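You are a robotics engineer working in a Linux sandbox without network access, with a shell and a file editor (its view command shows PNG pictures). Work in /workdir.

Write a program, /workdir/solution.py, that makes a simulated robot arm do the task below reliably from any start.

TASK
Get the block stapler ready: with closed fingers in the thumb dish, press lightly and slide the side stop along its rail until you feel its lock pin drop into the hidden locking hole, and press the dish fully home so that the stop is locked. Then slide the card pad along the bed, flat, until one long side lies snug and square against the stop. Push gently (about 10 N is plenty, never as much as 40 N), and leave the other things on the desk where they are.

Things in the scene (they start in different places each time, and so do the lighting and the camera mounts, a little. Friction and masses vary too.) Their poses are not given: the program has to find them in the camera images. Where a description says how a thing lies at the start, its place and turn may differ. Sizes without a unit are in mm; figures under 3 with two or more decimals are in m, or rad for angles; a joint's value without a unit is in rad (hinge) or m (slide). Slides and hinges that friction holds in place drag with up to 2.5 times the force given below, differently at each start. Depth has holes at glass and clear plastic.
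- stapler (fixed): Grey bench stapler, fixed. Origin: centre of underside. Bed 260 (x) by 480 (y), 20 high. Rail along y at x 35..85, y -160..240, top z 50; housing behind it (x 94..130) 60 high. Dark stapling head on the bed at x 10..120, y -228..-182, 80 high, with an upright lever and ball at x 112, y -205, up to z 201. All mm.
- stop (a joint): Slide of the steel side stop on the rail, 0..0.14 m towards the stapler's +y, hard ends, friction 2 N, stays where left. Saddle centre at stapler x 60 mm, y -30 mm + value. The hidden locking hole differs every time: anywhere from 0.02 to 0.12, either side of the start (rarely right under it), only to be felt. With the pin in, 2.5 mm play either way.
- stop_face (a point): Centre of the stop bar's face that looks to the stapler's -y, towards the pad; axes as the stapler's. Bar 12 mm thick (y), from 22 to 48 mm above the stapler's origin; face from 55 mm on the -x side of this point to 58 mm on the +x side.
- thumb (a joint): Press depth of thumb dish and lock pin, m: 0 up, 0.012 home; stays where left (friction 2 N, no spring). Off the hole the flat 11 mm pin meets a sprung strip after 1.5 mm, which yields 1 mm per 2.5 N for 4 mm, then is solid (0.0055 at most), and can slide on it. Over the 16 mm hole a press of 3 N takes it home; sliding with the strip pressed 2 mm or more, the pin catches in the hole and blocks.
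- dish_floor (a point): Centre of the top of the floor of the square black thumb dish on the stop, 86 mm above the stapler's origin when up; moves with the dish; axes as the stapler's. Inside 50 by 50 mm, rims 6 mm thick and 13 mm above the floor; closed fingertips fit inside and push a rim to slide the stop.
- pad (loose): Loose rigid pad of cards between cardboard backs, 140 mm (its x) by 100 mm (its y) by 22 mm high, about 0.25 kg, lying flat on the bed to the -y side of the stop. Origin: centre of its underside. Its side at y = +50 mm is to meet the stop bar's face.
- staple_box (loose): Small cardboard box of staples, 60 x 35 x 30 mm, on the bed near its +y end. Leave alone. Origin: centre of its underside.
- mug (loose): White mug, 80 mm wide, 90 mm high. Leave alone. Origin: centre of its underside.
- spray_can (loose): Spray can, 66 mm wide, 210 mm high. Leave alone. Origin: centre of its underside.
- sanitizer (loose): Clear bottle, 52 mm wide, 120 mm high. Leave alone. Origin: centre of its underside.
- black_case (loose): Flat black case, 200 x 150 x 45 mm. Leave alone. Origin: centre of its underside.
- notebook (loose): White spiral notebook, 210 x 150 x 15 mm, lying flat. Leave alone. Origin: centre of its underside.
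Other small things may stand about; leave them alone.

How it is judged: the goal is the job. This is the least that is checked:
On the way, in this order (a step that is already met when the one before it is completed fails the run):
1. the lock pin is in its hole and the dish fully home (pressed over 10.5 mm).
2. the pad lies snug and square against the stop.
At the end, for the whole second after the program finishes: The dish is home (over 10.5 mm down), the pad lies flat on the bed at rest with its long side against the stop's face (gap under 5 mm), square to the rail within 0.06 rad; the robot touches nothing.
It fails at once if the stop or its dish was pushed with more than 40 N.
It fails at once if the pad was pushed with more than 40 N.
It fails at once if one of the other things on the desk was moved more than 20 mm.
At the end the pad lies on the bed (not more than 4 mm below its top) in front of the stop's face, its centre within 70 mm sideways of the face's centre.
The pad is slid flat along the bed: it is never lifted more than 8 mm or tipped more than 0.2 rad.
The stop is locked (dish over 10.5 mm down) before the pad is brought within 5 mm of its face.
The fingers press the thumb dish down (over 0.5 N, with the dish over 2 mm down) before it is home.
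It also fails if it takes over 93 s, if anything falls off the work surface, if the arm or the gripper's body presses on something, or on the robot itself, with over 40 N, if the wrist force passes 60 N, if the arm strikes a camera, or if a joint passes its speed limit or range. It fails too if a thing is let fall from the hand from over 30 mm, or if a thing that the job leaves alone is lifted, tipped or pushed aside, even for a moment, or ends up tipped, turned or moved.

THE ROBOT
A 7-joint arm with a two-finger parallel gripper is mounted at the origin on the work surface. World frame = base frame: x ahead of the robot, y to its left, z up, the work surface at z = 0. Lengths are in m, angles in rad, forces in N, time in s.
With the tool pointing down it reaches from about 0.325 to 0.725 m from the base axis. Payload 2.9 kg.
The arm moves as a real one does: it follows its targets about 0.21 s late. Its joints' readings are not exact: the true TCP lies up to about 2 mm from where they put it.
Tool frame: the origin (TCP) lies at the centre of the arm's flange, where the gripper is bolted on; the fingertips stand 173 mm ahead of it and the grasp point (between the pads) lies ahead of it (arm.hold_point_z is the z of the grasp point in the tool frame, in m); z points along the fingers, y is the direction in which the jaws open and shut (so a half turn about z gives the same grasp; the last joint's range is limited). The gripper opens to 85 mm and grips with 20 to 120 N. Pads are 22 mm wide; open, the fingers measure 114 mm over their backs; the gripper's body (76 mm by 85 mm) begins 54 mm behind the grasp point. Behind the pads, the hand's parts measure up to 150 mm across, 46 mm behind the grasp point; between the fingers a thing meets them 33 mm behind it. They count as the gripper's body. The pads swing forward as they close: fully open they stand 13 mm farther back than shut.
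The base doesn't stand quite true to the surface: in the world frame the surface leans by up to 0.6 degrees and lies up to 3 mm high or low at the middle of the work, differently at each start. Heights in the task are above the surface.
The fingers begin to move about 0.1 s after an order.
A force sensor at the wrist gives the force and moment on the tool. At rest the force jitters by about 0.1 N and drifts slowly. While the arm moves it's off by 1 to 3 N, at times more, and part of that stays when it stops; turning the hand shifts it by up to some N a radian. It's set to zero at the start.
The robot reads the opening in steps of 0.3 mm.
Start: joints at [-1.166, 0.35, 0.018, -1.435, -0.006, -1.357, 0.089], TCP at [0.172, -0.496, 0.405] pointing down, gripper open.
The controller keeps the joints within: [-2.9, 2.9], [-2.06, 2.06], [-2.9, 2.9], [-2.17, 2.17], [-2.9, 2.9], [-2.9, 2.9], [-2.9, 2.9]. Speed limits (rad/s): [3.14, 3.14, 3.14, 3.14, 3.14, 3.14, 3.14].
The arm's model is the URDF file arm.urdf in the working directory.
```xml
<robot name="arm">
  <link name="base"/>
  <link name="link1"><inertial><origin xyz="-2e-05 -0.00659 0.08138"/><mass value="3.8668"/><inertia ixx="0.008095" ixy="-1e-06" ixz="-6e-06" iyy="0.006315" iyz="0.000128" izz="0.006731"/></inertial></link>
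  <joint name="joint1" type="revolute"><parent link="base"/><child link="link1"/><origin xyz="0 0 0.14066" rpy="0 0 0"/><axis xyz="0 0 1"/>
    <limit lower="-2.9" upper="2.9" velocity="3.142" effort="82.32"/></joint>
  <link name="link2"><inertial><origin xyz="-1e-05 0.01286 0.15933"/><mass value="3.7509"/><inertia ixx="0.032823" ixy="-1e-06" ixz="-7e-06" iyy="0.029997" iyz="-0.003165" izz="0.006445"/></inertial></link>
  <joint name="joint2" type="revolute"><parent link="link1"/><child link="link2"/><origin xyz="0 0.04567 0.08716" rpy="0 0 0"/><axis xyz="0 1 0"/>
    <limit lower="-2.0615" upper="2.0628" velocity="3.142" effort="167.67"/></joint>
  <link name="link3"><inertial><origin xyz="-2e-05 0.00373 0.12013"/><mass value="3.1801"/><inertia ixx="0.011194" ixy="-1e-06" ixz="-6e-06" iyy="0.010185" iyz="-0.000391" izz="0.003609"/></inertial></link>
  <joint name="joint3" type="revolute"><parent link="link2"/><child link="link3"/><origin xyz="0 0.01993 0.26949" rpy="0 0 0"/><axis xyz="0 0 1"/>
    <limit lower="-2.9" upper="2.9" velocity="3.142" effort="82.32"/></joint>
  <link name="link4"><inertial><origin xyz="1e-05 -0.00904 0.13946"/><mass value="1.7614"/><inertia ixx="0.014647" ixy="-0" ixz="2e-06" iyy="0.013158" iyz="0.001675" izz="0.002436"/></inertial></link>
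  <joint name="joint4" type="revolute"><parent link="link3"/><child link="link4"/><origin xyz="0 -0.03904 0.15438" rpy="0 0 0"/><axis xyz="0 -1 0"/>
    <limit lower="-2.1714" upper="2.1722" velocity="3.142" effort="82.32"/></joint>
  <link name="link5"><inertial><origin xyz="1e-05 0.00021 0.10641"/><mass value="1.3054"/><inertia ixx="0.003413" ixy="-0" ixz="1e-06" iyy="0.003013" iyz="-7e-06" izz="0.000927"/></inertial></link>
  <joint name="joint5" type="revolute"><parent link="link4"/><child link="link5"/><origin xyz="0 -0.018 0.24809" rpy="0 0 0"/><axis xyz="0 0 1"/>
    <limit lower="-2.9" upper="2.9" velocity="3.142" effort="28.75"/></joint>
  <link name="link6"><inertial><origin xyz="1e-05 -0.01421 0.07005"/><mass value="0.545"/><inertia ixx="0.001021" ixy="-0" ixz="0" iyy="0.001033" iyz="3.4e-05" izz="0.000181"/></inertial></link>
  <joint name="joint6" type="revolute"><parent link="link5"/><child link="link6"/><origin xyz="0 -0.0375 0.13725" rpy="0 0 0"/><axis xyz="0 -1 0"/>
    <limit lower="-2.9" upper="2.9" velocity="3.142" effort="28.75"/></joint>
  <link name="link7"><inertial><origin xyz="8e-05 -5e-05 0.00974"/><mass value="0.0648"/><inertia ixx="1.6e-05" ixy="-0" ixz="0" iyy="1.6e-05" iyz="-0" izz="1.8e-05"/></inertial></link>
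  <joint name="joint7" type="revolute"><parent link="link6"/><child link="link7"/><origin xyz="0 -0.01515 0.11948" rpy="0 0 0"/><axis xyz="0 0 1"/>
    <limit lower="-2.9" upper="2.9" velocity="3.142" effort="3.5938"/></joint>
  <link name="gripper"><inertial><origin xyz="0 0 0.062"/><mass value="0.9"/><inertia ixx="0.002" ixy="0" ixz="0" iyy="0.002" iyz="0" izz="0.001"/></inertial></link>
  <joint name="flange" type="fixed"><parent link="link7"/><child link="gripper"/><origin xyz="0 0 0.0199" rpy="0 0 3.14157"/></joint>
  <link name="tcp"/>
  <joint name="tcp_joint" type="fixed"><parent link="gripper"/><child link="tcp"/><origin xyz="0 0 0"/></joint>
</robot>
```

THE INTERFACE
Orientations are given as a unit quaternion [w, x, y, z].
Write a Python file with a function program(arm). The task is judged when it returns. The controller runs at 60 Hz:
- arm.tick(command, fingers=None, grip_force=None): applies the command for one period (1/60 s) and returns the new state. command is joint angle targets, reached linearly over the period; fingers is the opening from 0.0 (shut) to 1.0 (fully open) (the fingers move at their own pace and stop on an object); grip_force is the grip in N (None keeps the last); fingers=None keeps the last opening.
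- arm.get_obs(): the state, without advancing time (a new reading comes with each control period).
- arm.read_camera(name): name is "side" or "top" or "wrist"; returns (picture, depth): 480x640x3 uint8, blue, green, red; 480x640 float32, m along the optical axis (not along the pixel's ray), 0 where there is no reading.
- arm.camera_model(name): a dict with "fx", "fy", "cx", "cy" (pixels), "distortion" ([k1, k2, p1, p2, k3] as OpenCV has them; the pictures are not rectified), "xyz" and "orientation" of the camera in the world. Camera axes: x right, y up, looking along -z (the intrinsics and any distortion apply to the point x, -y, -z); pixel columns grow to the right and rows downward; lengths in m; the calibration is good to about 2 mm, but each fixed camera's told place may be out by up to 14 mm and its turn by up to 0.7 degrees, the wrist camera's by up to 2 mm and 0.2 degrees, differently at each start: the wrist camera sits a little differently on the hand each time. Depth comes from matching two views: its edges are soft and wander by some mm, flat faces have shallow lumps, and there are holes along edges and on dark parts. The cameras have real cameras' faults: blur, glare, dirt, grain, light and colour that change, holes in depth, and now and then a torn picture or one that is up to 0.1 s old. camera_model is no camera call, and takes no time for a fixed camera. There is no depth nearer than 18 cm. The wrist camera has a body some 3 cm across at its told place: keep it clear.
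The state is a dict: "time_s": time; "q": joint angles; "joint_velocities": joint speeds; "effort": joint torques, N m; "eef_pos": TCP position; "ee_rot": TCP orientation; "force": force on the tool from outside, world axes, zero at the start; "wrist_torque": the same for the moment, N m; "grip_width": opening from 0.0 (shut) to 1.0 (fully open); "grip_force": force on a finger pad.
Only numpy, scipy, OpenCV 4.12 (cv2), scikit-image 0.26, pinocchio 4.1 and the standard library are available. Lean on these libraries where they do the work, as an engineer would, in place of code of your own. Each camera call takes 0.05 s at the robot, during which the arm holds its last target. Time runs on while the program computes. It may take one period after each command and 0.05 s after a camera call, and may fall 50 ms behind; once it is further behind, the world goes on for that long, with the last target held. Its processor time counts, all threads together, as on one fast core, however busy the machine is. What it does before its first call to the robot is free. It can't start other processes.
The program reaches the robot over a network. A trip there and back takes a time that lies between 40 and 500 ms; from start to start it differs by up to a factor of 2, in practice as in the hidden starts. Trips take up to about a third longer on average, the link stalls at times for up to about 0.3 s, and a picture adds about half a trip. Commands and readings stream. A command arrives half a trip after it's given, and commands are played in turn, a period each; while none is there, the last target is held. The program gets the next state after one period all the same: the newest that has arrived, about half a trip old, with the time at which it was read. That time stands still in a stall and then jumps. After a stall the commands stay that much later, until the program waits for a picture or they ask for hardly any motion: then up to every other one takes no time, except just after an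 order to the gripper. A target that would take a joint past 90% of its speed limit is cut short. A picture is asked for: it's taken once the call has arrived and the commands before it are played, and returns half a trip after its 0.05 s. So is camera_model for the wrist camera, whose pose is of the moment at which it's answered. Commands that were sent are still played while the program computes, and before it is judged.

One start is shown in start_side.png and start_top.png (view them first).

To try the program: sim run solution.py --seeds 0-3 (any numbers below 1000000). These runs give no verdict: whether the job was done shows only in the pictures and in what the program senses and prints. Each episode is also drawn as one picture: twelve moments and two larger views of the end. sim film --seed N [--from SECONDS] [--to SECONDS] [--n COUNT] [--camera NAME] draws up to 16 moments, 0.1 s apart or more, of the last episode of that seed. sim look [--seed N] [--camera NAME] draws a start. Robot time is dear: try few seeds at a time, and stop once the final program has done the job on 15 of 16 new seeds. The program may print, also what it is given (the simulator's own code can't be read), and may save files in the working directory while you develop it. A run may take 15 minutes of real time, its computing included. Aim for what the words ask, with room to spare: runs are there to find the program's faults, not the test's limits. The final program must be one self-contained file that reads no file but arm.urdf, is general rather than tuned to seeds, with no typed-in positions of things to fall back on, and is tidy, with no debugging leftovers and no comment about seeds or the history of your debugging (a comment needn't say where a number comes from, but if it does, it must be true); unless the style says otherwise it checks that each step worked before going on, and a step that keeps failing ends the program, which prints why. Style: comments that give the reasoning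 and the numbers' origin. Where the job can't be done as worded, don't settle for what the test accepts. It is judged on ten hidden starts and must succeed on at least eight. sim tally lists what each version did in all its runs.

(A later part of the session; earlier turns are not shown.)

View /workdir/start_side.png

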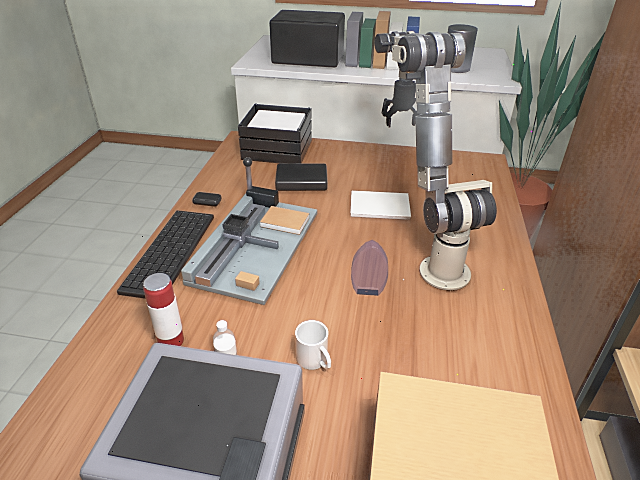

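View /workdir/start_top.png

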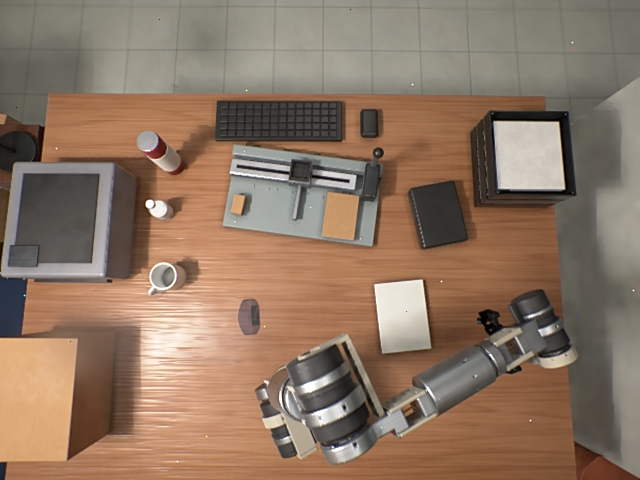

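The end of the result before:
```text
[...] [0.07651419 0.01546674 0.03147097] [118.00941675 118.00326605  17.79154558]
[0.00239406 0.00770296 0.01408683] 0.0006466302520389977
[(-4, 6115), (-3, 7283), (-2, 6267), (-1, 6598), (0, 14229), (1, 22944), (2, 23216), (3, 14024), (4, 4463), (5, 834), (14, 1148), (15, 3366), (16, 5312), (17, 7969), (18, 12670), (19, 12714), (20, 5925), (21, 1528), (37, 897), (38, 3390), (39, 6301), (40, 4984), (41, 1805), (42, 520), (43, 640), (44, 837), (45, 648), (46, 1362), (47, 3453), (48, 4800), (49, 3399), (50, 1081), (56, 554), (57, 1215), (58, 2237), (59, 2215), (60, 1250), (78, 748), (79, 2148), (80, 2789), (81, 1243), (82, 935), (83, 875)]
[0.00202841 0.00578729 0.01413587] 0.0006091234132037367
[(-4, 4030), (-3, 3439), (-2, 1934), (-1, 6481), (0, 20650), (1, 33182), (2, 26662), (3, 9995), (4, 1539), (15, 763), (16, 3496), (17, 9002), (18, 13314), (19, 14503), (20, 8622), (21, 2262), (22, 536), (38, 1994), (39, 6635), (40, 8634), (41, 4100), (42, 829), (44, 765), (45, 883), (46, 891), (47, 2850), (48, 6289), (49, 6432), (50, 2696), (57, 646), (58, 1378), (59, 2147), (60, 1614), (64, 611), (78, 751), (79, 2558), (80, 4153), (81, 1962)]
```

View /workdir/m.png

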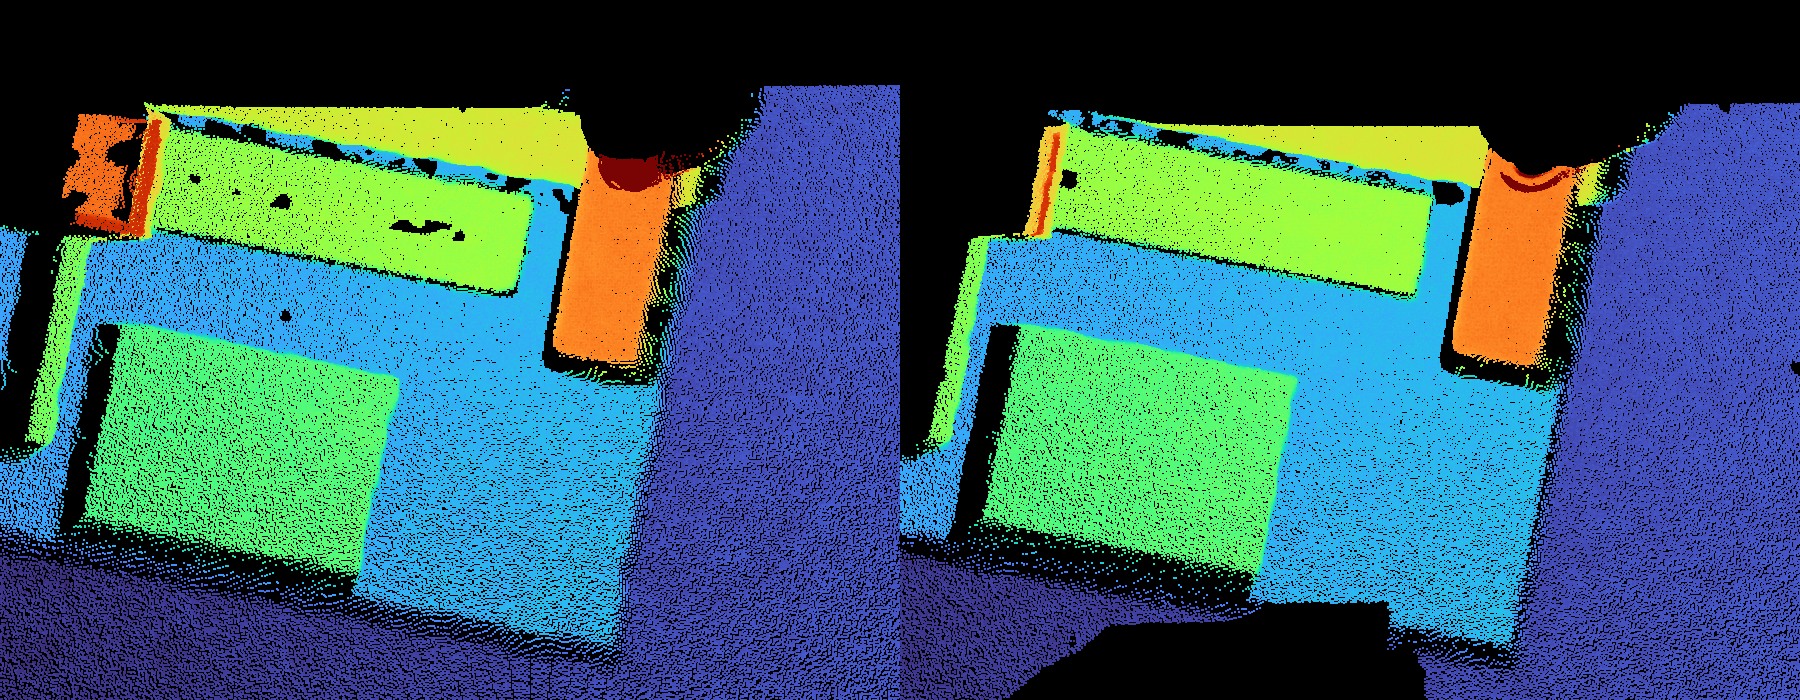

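```bash
cd /workdir; cat > per.py <<'E'
import cv2
import numpy as np
import pinocchio as pin
from scipy.optimize import least_squares
from scipy.spatial.transform import Rotation

cv2.setNumThreads(1)
DT = 1 / 60
BED_Z, RAIL_Z, HOUSING_Z, HEAD_Z = 0.020, 0.050, 0.060, 0.080
BED = (-0.130, 0.130, -0.240, 0.240)
RAIL = (0.035, 0.085, -0.160, 0.240)
HOUSING = (0.094, 0.130, -0.160, 0.240)
HEAD = (0.010, 0.120, -0.228, -0.182)
PAD = (-0.070, 0.070, -0.050, 0.050)
PAD_Z = 0.042
DISH_X, DISH_Z, RIM_Z = 0.060, 0.086, 0.099

class Failure(Exception):
    pass

def rot2(a):
    return np.array([[np.cos(a), -np.sin(a)], [np.sin(a), np.cos(a)]])

def to_local(pose, xy):
    return (xy - pose[:2]) @ rot2(pose[2])

def to_parent(pose, xy):
    return xy @ rot2(pose[2]).T + pose[:2]

def box_distance(box, xy):
    dx = np.maximum(box[0] - xy[..., 0], xy[..., 0] - box[1])
    dy = np.maximum(box[2] - xy[..., 1], xy[..., 1] - box[3])
    return np.maximum(dx, dy)

def pixel_rays(model):
    k = np.array([[model["fx"], 0, model["cx"]], [0, model["fy"], model["cy"]], [0, 0, 1]])
    pixels = np.dstack(np.meshgrid(np.arange(640.0), np.arange(480.0))).reshape(-1, 1, 2)
    n = cv2.undistortPoints(pixels, k, np.asarray(model["distortion"])).reshape(480, 640, 2)
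    return np.dstack([n[..., 0], -n[..., 1], -np.ones((480, 640))]).astype(np.float32)

def camera_pose(model):
    return pin.SE3(Rotation.from_quat(model["orientation"], scalar_first=True).as_matrix(), np.asarray(model["xyz"], float))

def point_cloud(depth, rays, pose):
    depth = cv2.medianBlur(depth, 3)
    depth = np.where(depth > 0, depth, np.nan)
    return (rays * depth[..., None]) @ pose.rotation.T + pose.translation

def fit_plane(points, tolerances):
    a = np.c_[points[:, :2], np.ones(len(points))]
    plane = np.array([0, 0, np.median(points[:, 2])])
    for tol in tolerances:
        near = np.abs(a @ plane - points[:, 2]) < tol
        plane = np.linalg.lstsq(a[near], points[near, 2], rcond=None)[0]
    return plane

def above(plane, points):
    return points[..., 2] - points[..., :2] @ plane[:2] - plane[2]

def find_stapler_roughly(cloud):
    cell, reach, half = 0.008, 0.96, 0.32
    pts = cloud[::2, ::2].reshape(-1, 3)
    pts = pts[(np.abs(pts[:, :2]) < reach).all(1) & (pts[:, 2] > -0.04)]
    h = above(fit_plane(pts[pts[:, 2] < 0.03], (0.02, 0.008, 0.005)), pts)
    n = round(2 * reach / cell)
    i, j = ((pts[:, :2] + reach) / cell).astype(int).T
    heights = np.full((n, n), np.nan, np.float32)
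    heights[i, j] = h
    i0, j0 = i.min(), j.min()
    heights = heights[i0:i.max() + 1, j0:j.max() + 1]
    bands = [(-0.010, 0.010), (0.011, 0.048), (0.040, 0.070), (0.068, 0.220)]
    scene = np.dstack([(heights > lo) & (heights < hi) for lo, hi in bands]).astype(np.float32)
    axis = np.arange(-half, half, cell) + cell / 2
    grid = np.dstack(np.meshgrid(axis, axis, indexing="ij"))
    best = (0, None)
    for yaw in np.radians(np.arange(-180, 180, 4)):
        xy = grid @ rot2(yaw)
        edge = box_distance(BED, xy)
        head = box_distance(HEAD, xy) < 0
        ridge = (box_distance(RAIL, xy) < 0) | (box_distance(HOUSING, xy) < 0)
        parts = [(edge > 0) & (edge < 0.03), (edge < 0) & ~ridge & ~head, ridge, head]
        template = np.dstack([p / p.sum() / 4 for p in parts]).astype(np.float32)
        _, score, _, (col, row) = cv2.minMaxLoc(cv2.matchTemplate(scene, template, cv2.TM_CCORR))
        if score > best[0]:
            best = (score, np.array([(row + i0) * cell + half - reach, (col + j0) * cell + half - reach, yaw]))
    return best
E
cat > t.py <<'E'
from per import *
import pickle,glob,time
o=pickle.load(open(sorted(glob.glob('data/p1*'))[-1],'rb'))
for k in ['top','side']:
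  t=time.process_time()
  (im,d),m=o[k]; c=point_cloud(d,pixel_rays(m),camera_pose(m));print(time.process_time()-t)
  print(find_stapler_roughly(c),time.process_time()-t)
E
python t.py
```

```text
0.03934788499999997
(0.7779968976974487, array([ 0.488     ,  0.112     , -0.20943951])) 0.464790778
0.035607803999999854
(0.5748184323310852, array([ 0.52      ,  0.096     , -0.13962634])) 0.5014045129999998
```

```bash
cd /workdir; cat > rob.py <<'E'
TIP = 0.173
class Robot:
    def __init__(self, arm):
        self.arm = arm
        self.model = pin.buildModelFromUrdf("arm.urdf")
        self.data = self.model.createData()
        self.tcp = self.model.getFrameId("tcp")
        self.state = arm.get_obs()
        self.q = np.array(self.state["q"])
        self.target = self.hand()
        self.log = []
        self.tag = ''
    def flange(self, q):
        pin.framesForwardKinematics(self.model, self.data, np.asarray(q))
        return self.data.oMf[self.tcp].copy()
    def hand(self):
        f = self.flange(self.state["q"])
        return np.r_[f.translation + TIP * f.rotation[:, 2], np.arctan2(f.rotation[1, 0], f.rotation[0, 0])]
    def step(self, target=None, fingers=None):
        if target is not None:
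            self.target = np.array(target, float)
            rot = pin.rpy.rpyToMatrix(np.pi, 0, self.target[3])
            pos = self.target[:3] + [0, 0, TIP]
            for _ in range(2):
                f = self.flange(self.q)
                err = np.r_[pos - f.translation, pin.log3(rot @ f.rotation.T)]
                jac = pin.computeFrameJacobian(self.model, self.data, self.q, self.tcp, pin.LOCAL_WORLD_ALIGNED)
                jac[:, 2] = 0
                self.q = self.q + jac.T @ np.linalg.solve(jac @ jac.T + 1e-6 * np.eye(6), err)
        self.state = self.arm.tick(self.q, fingers=fingers)
        self.log.append((self.tag, self.state['time_s'], self.target.copy(), self.hand(), np.array(self.state['force']), np.array(self.state['wrist_torque']), self.state['grip_width']))
    def wait(self, t):
        for _ in range(round(t / DT)): self.step()
    def move(self, goal, speed=0.25):
        a = self.target.copy(); d = np.asarray(goal) - a
        n = int(max(0.4, np.linalg.norm(d[:3]) / speed, abs(d[3]) / 0.8) / DT)
        for s in np.arange(1, n + 1) / n:
            self.step(a + d * s * s * (3 - 2 * s))
    def creep(self, d, speed, stop):
        a = self.target.copy(); d = np.array(d)
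        n = int(max(np.linalg.norm(d[:3]), abs(d[3])*.05) / speed / DT)
        for s in np.arange(1, n + 1) / n:
            self.step(a + d * s)
            if stop(): return True
        return False
E
cat > fine.py <<'E'
def outline(mask, xy):
    mask = cv2.morphologyEx(mask.astype(np.uint8), cv2.MORPH_OPEN, np.ones((3, 3), np.uint8))
    contours = cv2.findContours(mask, cv2.RETR_EXTERNAL, cv2.CHAIN_APPROX_NONE)[0]
    contours = [c[:, 0] for c in contours if cv2.contourArea(c) > 300]
    if not contours:
        return np.empty((0, 2))
    cols, rows = np.vstack(contours).T
    inside = (cols > 3) & (cols < 636) & (rows > 3)
    return xy[rows[inside], cols[inside]]

def level_bed(cloud, pose):
    xy = to_local(pose, cloud[..., :2])
    bare = (box_distance((-0.115, 0.020, -0.225, 0.225), xy) < 0) & (np.abs(cloud[..., 2] - BED_Z) < 0.012)
    return fit_plane(cloud[bare][::5], (0.008, 0.004, 0.003)) - [0, 0, BED_Z]

def refine_stapler(cloud, pose):
    plane = level_bed(cloud, pose)
    h = above(plane, cloud)
    world = cloud[..., :2]
    for margin in (0.025, 0.008):
        xy = to_local(pose, world)
        edges = []
        for box, lo, hi in ((BED, BED_Z - 0.005, 1), (RAIL, RAIL_Z - 0.004, RAIL_Z + 0.005), (HEAD, HEAD_Z - 0.005, HEAD_Z + 0.005)):
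            pts = outline((h > lo) & (h < hi) & (box_distance(box, xy) < margin + .01), world)
            edges.append((box, pts[np.abs(box_distance(box, to_local(pose, pts))) < margin]))
        def residual(p):
            return np.concatenate([box_distance(box, to_local(p, pts)) for box, pts in edges])
        pose = least_squares(residual, pose, loss="cauchy", f_scale=margin / 5).x
    print('stapler', pose, plane, [(len(p), np.median(box_distance(b, to_local(pose, p))).round(4), np.mean(np.abs(box_distance(b, to_local(pose, p)))<.003).round(2)) for b, p in edges])
    return pose, plane
E
cat > exp2.py <<'E'
import pickle,time
def program(arm):
    r=Robot(arm); out={}
    try: run(arm,r,out)
    finally:
        out['log']=r.log; pickle.dump(out,open(f'data/p2_{time.time():.0f}.pkl','wb'))
def run(arm,r,out):
    m=arm.camera_model('top'); score,pose=find_stapler_roughly(point_cloud(arm.read_camera('top')[1],pixel_rays(m),camera_pose(m)))
    print(score,pose)
    def W(x,y,z,a=0): return np.r_[to_parent(pose,np.array([x,y])),z,pose[2]+a]
    r.step(fingers=0.); r.move(r.target+[0,0,.06,0]); r.move(W(-.027,-.025,.347),.3); r.wait(1.)
    im,d=arm.read_camera('wrist'); m=arm.camera_model('wrist'); out['w']=(im,d,m,pose)
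    c=point_cloud(d,pixel_rays(m),camera_pose(m)); pose,plane=refine_stapler(c,pose)
    xy=to_local(pose,c[...,:2]); h=above(plane,c)
    s=(h>.08)&(h<.11)&(box_distance((.02,.1,-.08,.16),xy)<0); y=np.mean(np.percentile(xy[s][:,1],[2,98])); print('dish',y)
    s=(h>.039)&(h<.045)&(box_distance((-.16,.028,-.26,y-.02),xy)<0); pc=np.median(xy[s],0); print('pad',pc)
    r.move(W(.06,y,.103)); r.wait(1); f0=r.state['force'].copy()
    F=lambda: r.state['force']-f0
    r.tag='down'; r.creep([0,0,-.03,0],.004,lambda:F()[2]>14); r.tag='hold'; r.wait(1.5)
    r.tag='up'; r.creep([0,0,.01,0],.003,lambda:F()[2]<11); r.tag='hold';r.wait(1)
    u=rot2(pose[2])[:,1]
    r.tag='slide+'; hit=r.creep(np.r_[u*(.115-y),0,0],.005,lambda:abs(F()[:2]@u)>15 or F()[2]>25); r.tag='hold'; r.wait(1.5)
    r.tag='back';r.creep(np.r_[-u*.004,0,0],.005,lambda:0); r.wait(.5)
    r.tag='lift';r.move(r.target+[0,0,.06,0]); r.step(fingers=1.)
    r.move(W(*pc,.14)); r.move(W(*pc,.042-.013+.008)); r.wait(1); f0=r.state['force'].copy()
    r.tag='paddown'; r.creep([0,0,-.02,0],.002,lambda:F()[2]>4); r.tag='hold'; r.wait(2)
    r.tag='drag'; r.creep(np.r_[u*.02,0,0],.01,lambda:np.linalg.norm(F())>30); r.tag='hold'; r.wait(1)
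    r.tag='turn'; r.creep([0,0,0,.4],.015,lambda:np.linalg.norm(F())>30); r.tag='hold'; r.wait(1)
    r.tag='lift';r.move(r.target+[0,0,.06,0]); r.move(W(-.027,-.025,.347)); r.wait(1)
    im,d=arm.read_camera('wrist'); m=arm.camera_model('wrist'); out['w2']=(im,d,m,pose)
E
cat per.py rob.py fine.py exp2.py > probe2.py
cat > plot.py <<'E'
import pickle,glob,sys,numpy as np,cv2
def plot(log,yaw,t0=0,t1=999,fn='m.png'):
    log=[l for l in log if t0<=l[1]<=t1]
    t=np.array([l[1] for l in log]); c=np.array([l[2] for l in log]); h=np.array([l[3] for l in log]); f=np.array([l[4] for l in log]); tq=np.array([l[5] for l in log])
    R=np.array([[np.cos(yaw),-np.sin(yaw)],[np.sin(yaw),np.cos(yaw)]])
    for a in (c,h,f): a[:,:2]=a[:,:2]@R
    P=[('F xyz',[f[:,0],f[:,1],f[:,2]]),('y cmd,meas',[c[:,1]*1e3,h[:,1]*1e3]),('z cmd,meas',[np.minimum(c[:,2],np.median(c[:,2])+.02)*1e3,np.minimum(h[:,2],np.median(c[:,2])+.02)*1e3]),('meas-cmd xyz',[np.clip((h-c)[:,i]*1e3,-5,5) for i in range(3)])]
    Wd,H=1800,280; im=np.full((H*len(P),Wd,3),255,np.uint8); X=(60+(t-t[0])/(t[-1]-t[0])*(Wd-70))
    for k,(n,ys) in enumerate(P):
        lo,hi=min(y.min() for y in ys),max(y.max() for y in ys)+1e-6; Y=lambda y:k*H+H-15-(y-lo)/(hi-lo)*(H-35)
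        st=min(s for s in [.1,.2,.5,1,2,5,10,20,50,100,200] if (hi-lo)/s<12)
        for g in np.arange(np.ceil(lo/st)*st,hi,st): cv2.line(im,(60,int(Y(g))),(Wd,int(Y(g))),(220,220,220)); cv2.putText(im,f'{g:g}',(2,int(Y(g))+4),0,.45,(0,0,0))
        for y,col in zip(ys,[(0,0,255),(0,160,0),(255,0,0)]): cv2.polylines(im,[np.c_[X,Y(y)].astype(np.int32)],False,col)
        cv2.putText(im,n,(70,k*H+28),0,.5,(0,0,0))
    for s in range(int(t[0])+1,int(t[-1])+1,1 if t[-1]-t[0]<45 else 2): cv2.putText(im,str(s),(int(60+(s-t[0])/(t[-1]-t[0])*(Wd-70)),im.shape[0]-2),0,.4,(0,0,0))
    j=0
    for i in range(1,len(log)):
        if log[i][0]!=log[i-1][0]: j+=1; cv2.line(im,(int(X[i]),0),(int(X[i]),im.shape[0]),(170,170,170)); cv2.putText(im,log[i][0],(int(X[i]),12+H+12*(j%3)),0,.4,(0,0,0))
    cv2.imwrite(fn,im)
E
sim run probe2.py --seeds 3; python -c "
from plot import *
o=pickle.load(open(sorted(glob.glob('data/p2*'))[-1],'rb')); plot(o['log'],o['w2'][3][2],6)
cv2.imwrite('m2.png',np.hstack([o['w'][0],o['w2'][0]]))"
```

View /workdir/m.png

View /workdir/m2.png

```text
seed 3: ran (49.08 s, 0.53 s of it while the program computed)
  peaks (forces smoothed over 0.04 s; joint_speed as a share of its limit): {'wrist_N': 25.21, 'joint_speed': 0.3}
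  printed:
    0.7903144955635071 [ 0.568 -0.096  0.   ]
    stapler [ 0.55892146 -0.08880603  0.03337265] [ 0.00711465  0.00578113 -0.00398185] [(1319, np.float64(-0.0012), np.float64(0.74)), (804, np.float64(-0.0019), np.float64(0.78)), (315, np.float64(-0.0022), np.float64(0.63))]
    dish 0.012971808716828381
    pad [-0.0439249  -0.13266723]
seed 3 drawn, picture: /workdir/pics/film_2_3.png
1 run
```

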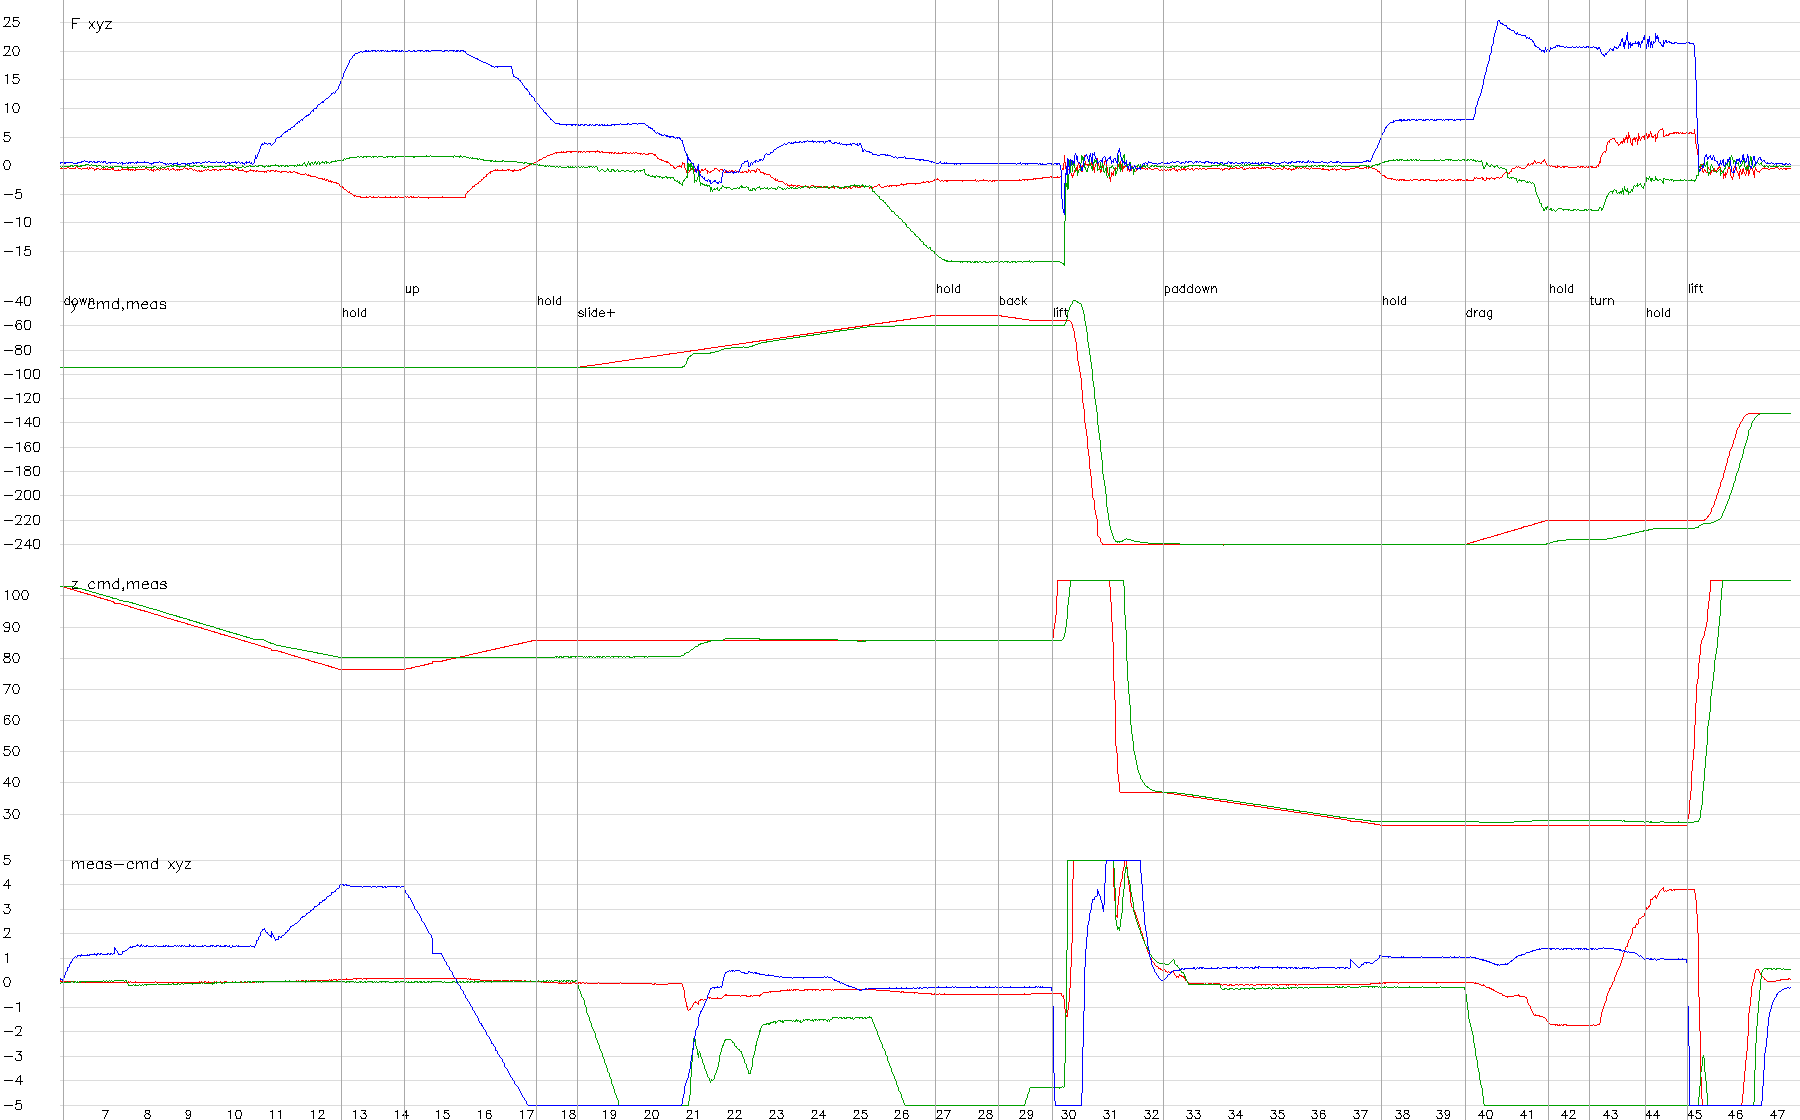

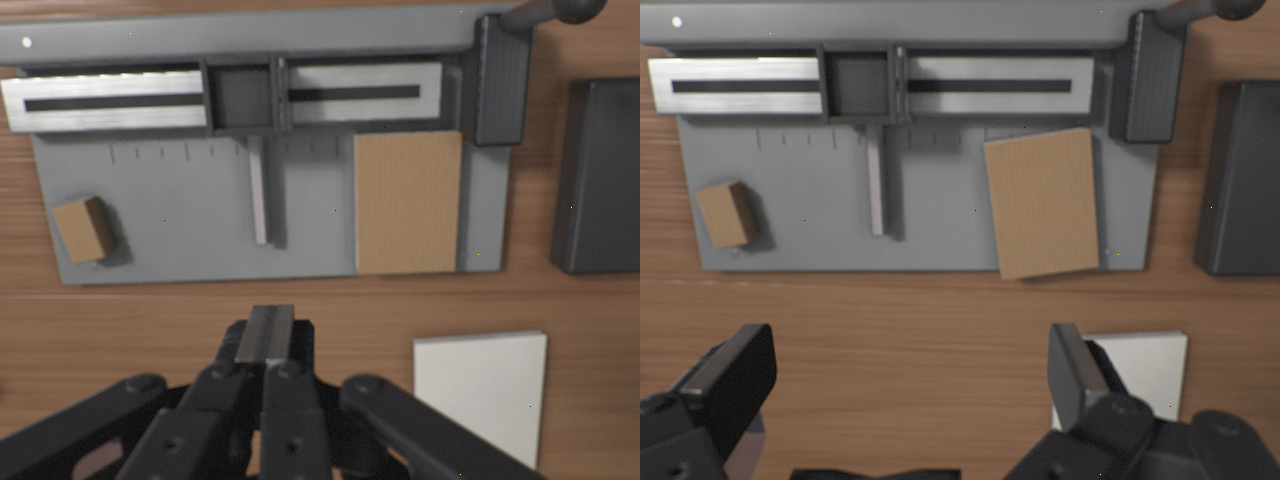

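```bash
cd /workdir; sed -i "s/self.state\['grip_width'\]))/self.state['grip_width'], self.q.copy(), np.array(self.state['q']), np.array(self.state['effort'])))/" rob.py
python - <<'E'
s=open('exp2.py').read()
a=s.index("    r.move(W(.06,y,.103))")
s=s[:a]+'''    u=rot2(pose[2])[:,1]
    r.move(W(.06,y,.12)); r.wait(1)
    r.tag='free+'; r.creep(np.r_[u*.015,0,0],.005,lambda:0); r.tag='free-'; r.creep(np.r_[-u*.015,0,0],.005,lambda:0)
    r.tag='go';r.move(W(.06,y,.092)); r.wait(.7); f0=r.state['force'].copy()
    F=lambda: r.state['force']-f0
    r.tag='down'; r.creep([0,0,-.03,0],.004,lambda:F()[2]>7); r.tag='hold'; r.wait(1)
    r.tag='slide+'; hit=r.creep(np.r_[u*(.115-y),0,0],.006,lambda:abs(F()[:2]@u)>17 or F()[2]>25); r.tag='hold'; r.wait(2.5)
    r.tag='back';r.creep(np.r_[-u*.015,0,0],.006,lambda:abs(F()[:2]@u)>25); r.tag='hold';r.wait(1)
    r.tag='down'; r.creep([0,0,-.03,0],.005,lambda:F()[2]>15); r.tag='hold'; r.wait(2)
    r.tag='lift';r.move(r.target+[0,0,.06,0],.05); r.wait(1)
    im,d=arm.read_camera('wrist'); m=arm.camera_model('wrist'); out['w2']=(im,d,m,pose)
'''
open('exp3.py','w').write(s)
E
cat per.py rob.py fine.py exp3.py > probe3.py
cat >> plot.py <<'E'
def jplot(log,t0=0,t1=999,fn='m2.png',js=(0,1,3,4,5)):
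    import pinocchio as pin
    M=pin.buildModelFromUrdf('arm.urdf'); D=M.createData(); Fr=M.getFrameId('tcp')
    log=[l for l in log if t0<=l[1]<=t1]
    t=np.array([l[1] for l in log]); qc=np.array([l[7] for l in log]); q=np.array([l[8] for l in log]); e=np.array([l[9]-pin.computeGeneralizedGravity(M,D,l[8]) for l in log])
    x=np.array([-pin.computeFrameJacobian(M,D,l[8],Fr,pin.LOCAL_WORLD_ALIGNED).T@np.r_[l[4],l[5]] for l in log])
    P=[]
    for j in js: P+=[(f'j{j+1} cmd,meas mrad',[(qc[:,j]-qc[0,j])*1e3,(q[:,j]-qc[0,j])*1e3]),('effort-g, ext',[e[:,j],x[:,j]])]
    Wd,H=1800,1700//len(P); im=np.full((H*len(P),Wd,3),255,np.uint8); X=(60+(t-t[0])/(t[-1]-t[0])*(Wd-70))
    for k,(n,ys) in enumerate(P):
        lo,hi=min(y.min() for y in ys),max(y.max() for y in ys)+1e-6; Y=lambda y:k*H+H-10-(y-lo)/(hi-lo)*(H-20)
        st=min(s for s in [.1,.2,.5,1,2,5,10,20,50,100,200] if (hi-lo)/s<8)
        for g in np.arange(np.ceil(lo/st)*st,hi,st): cv2.line(im,(60,int(Y(g))),(Wd,int(Y(g))),(220,220,220)); cv2.putText(im,f'{g:g}',(2,int(Y(g))+4),0,.45,(0,0,0))
        for y,col in zip(ys,[(0,0,255),(0,160,0),(255,0,0)]): cv2.polylines(im,[np.c_[X,Y(y)].astype(np.int32)],False,col)
        cv2.putText(im,n,(70,k*H+28),0,.5,(0,0,0))
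    for s in range(int(t[0])+1,int(t[-1])+1): cv2.putText(im,str(s),(int(60+(s-t[0])/(t[-1]-t[0])*(Wd-70)),im.shape[0]-2),0,.4,(0,0,0))
    for i in range(1,len(log)):
        if log[i][0]!=log[i-1][0]: cv2.line(im,(int(X[i]),0),(int(X[i]),im.shape[0]),(170,170,170)); cv2.putText(im,log[i][0],(int(X[i]),12),0,.4,(0,0,0))
    cv2.imwrite(fn,im)
E
sim run probe3.py --seeds 3; python -c "
from plot import *
o=pickle.load(open(sorted(glob.glob('data/p2*'))[-1],'rb')); plot(o['log'],o['w2'][3][2],6.5);jplot(o['log'],6.5,o['log'][-1][1]-1.6,js=(0,1,3,5))"
```

View /workdir/m.png

View /workdir/m2.png

```text
seed 3: ran (39.17 s, 0.55 s of it while the program computed)
  peaks (forces smoothed over 0.04 s; joint_speed as a share of its limit): {'wrist_N': 21.06, 'joint_speed': 0.3}
  printed:
    0.7903144955635071 [ 0.568 -0.096  0.   ]
    stapler [ 0.55892146 -0.08880603  0.03337265] [ 0.00711465  0.00578113 -0.00398185] [(1319, np.float64(-0.0012), np.float64(0.74)), (804, np.float64(-0.0019), np.float64(0.78)), (315, np.float64(-0.0022), np.float64(0.63))]
    dish 0.012971808716828381
    pad [-0.0439249  -0.13266723]
seed 3 drawn, picture: /workdir/pics/film_3_3.png
1 run
```

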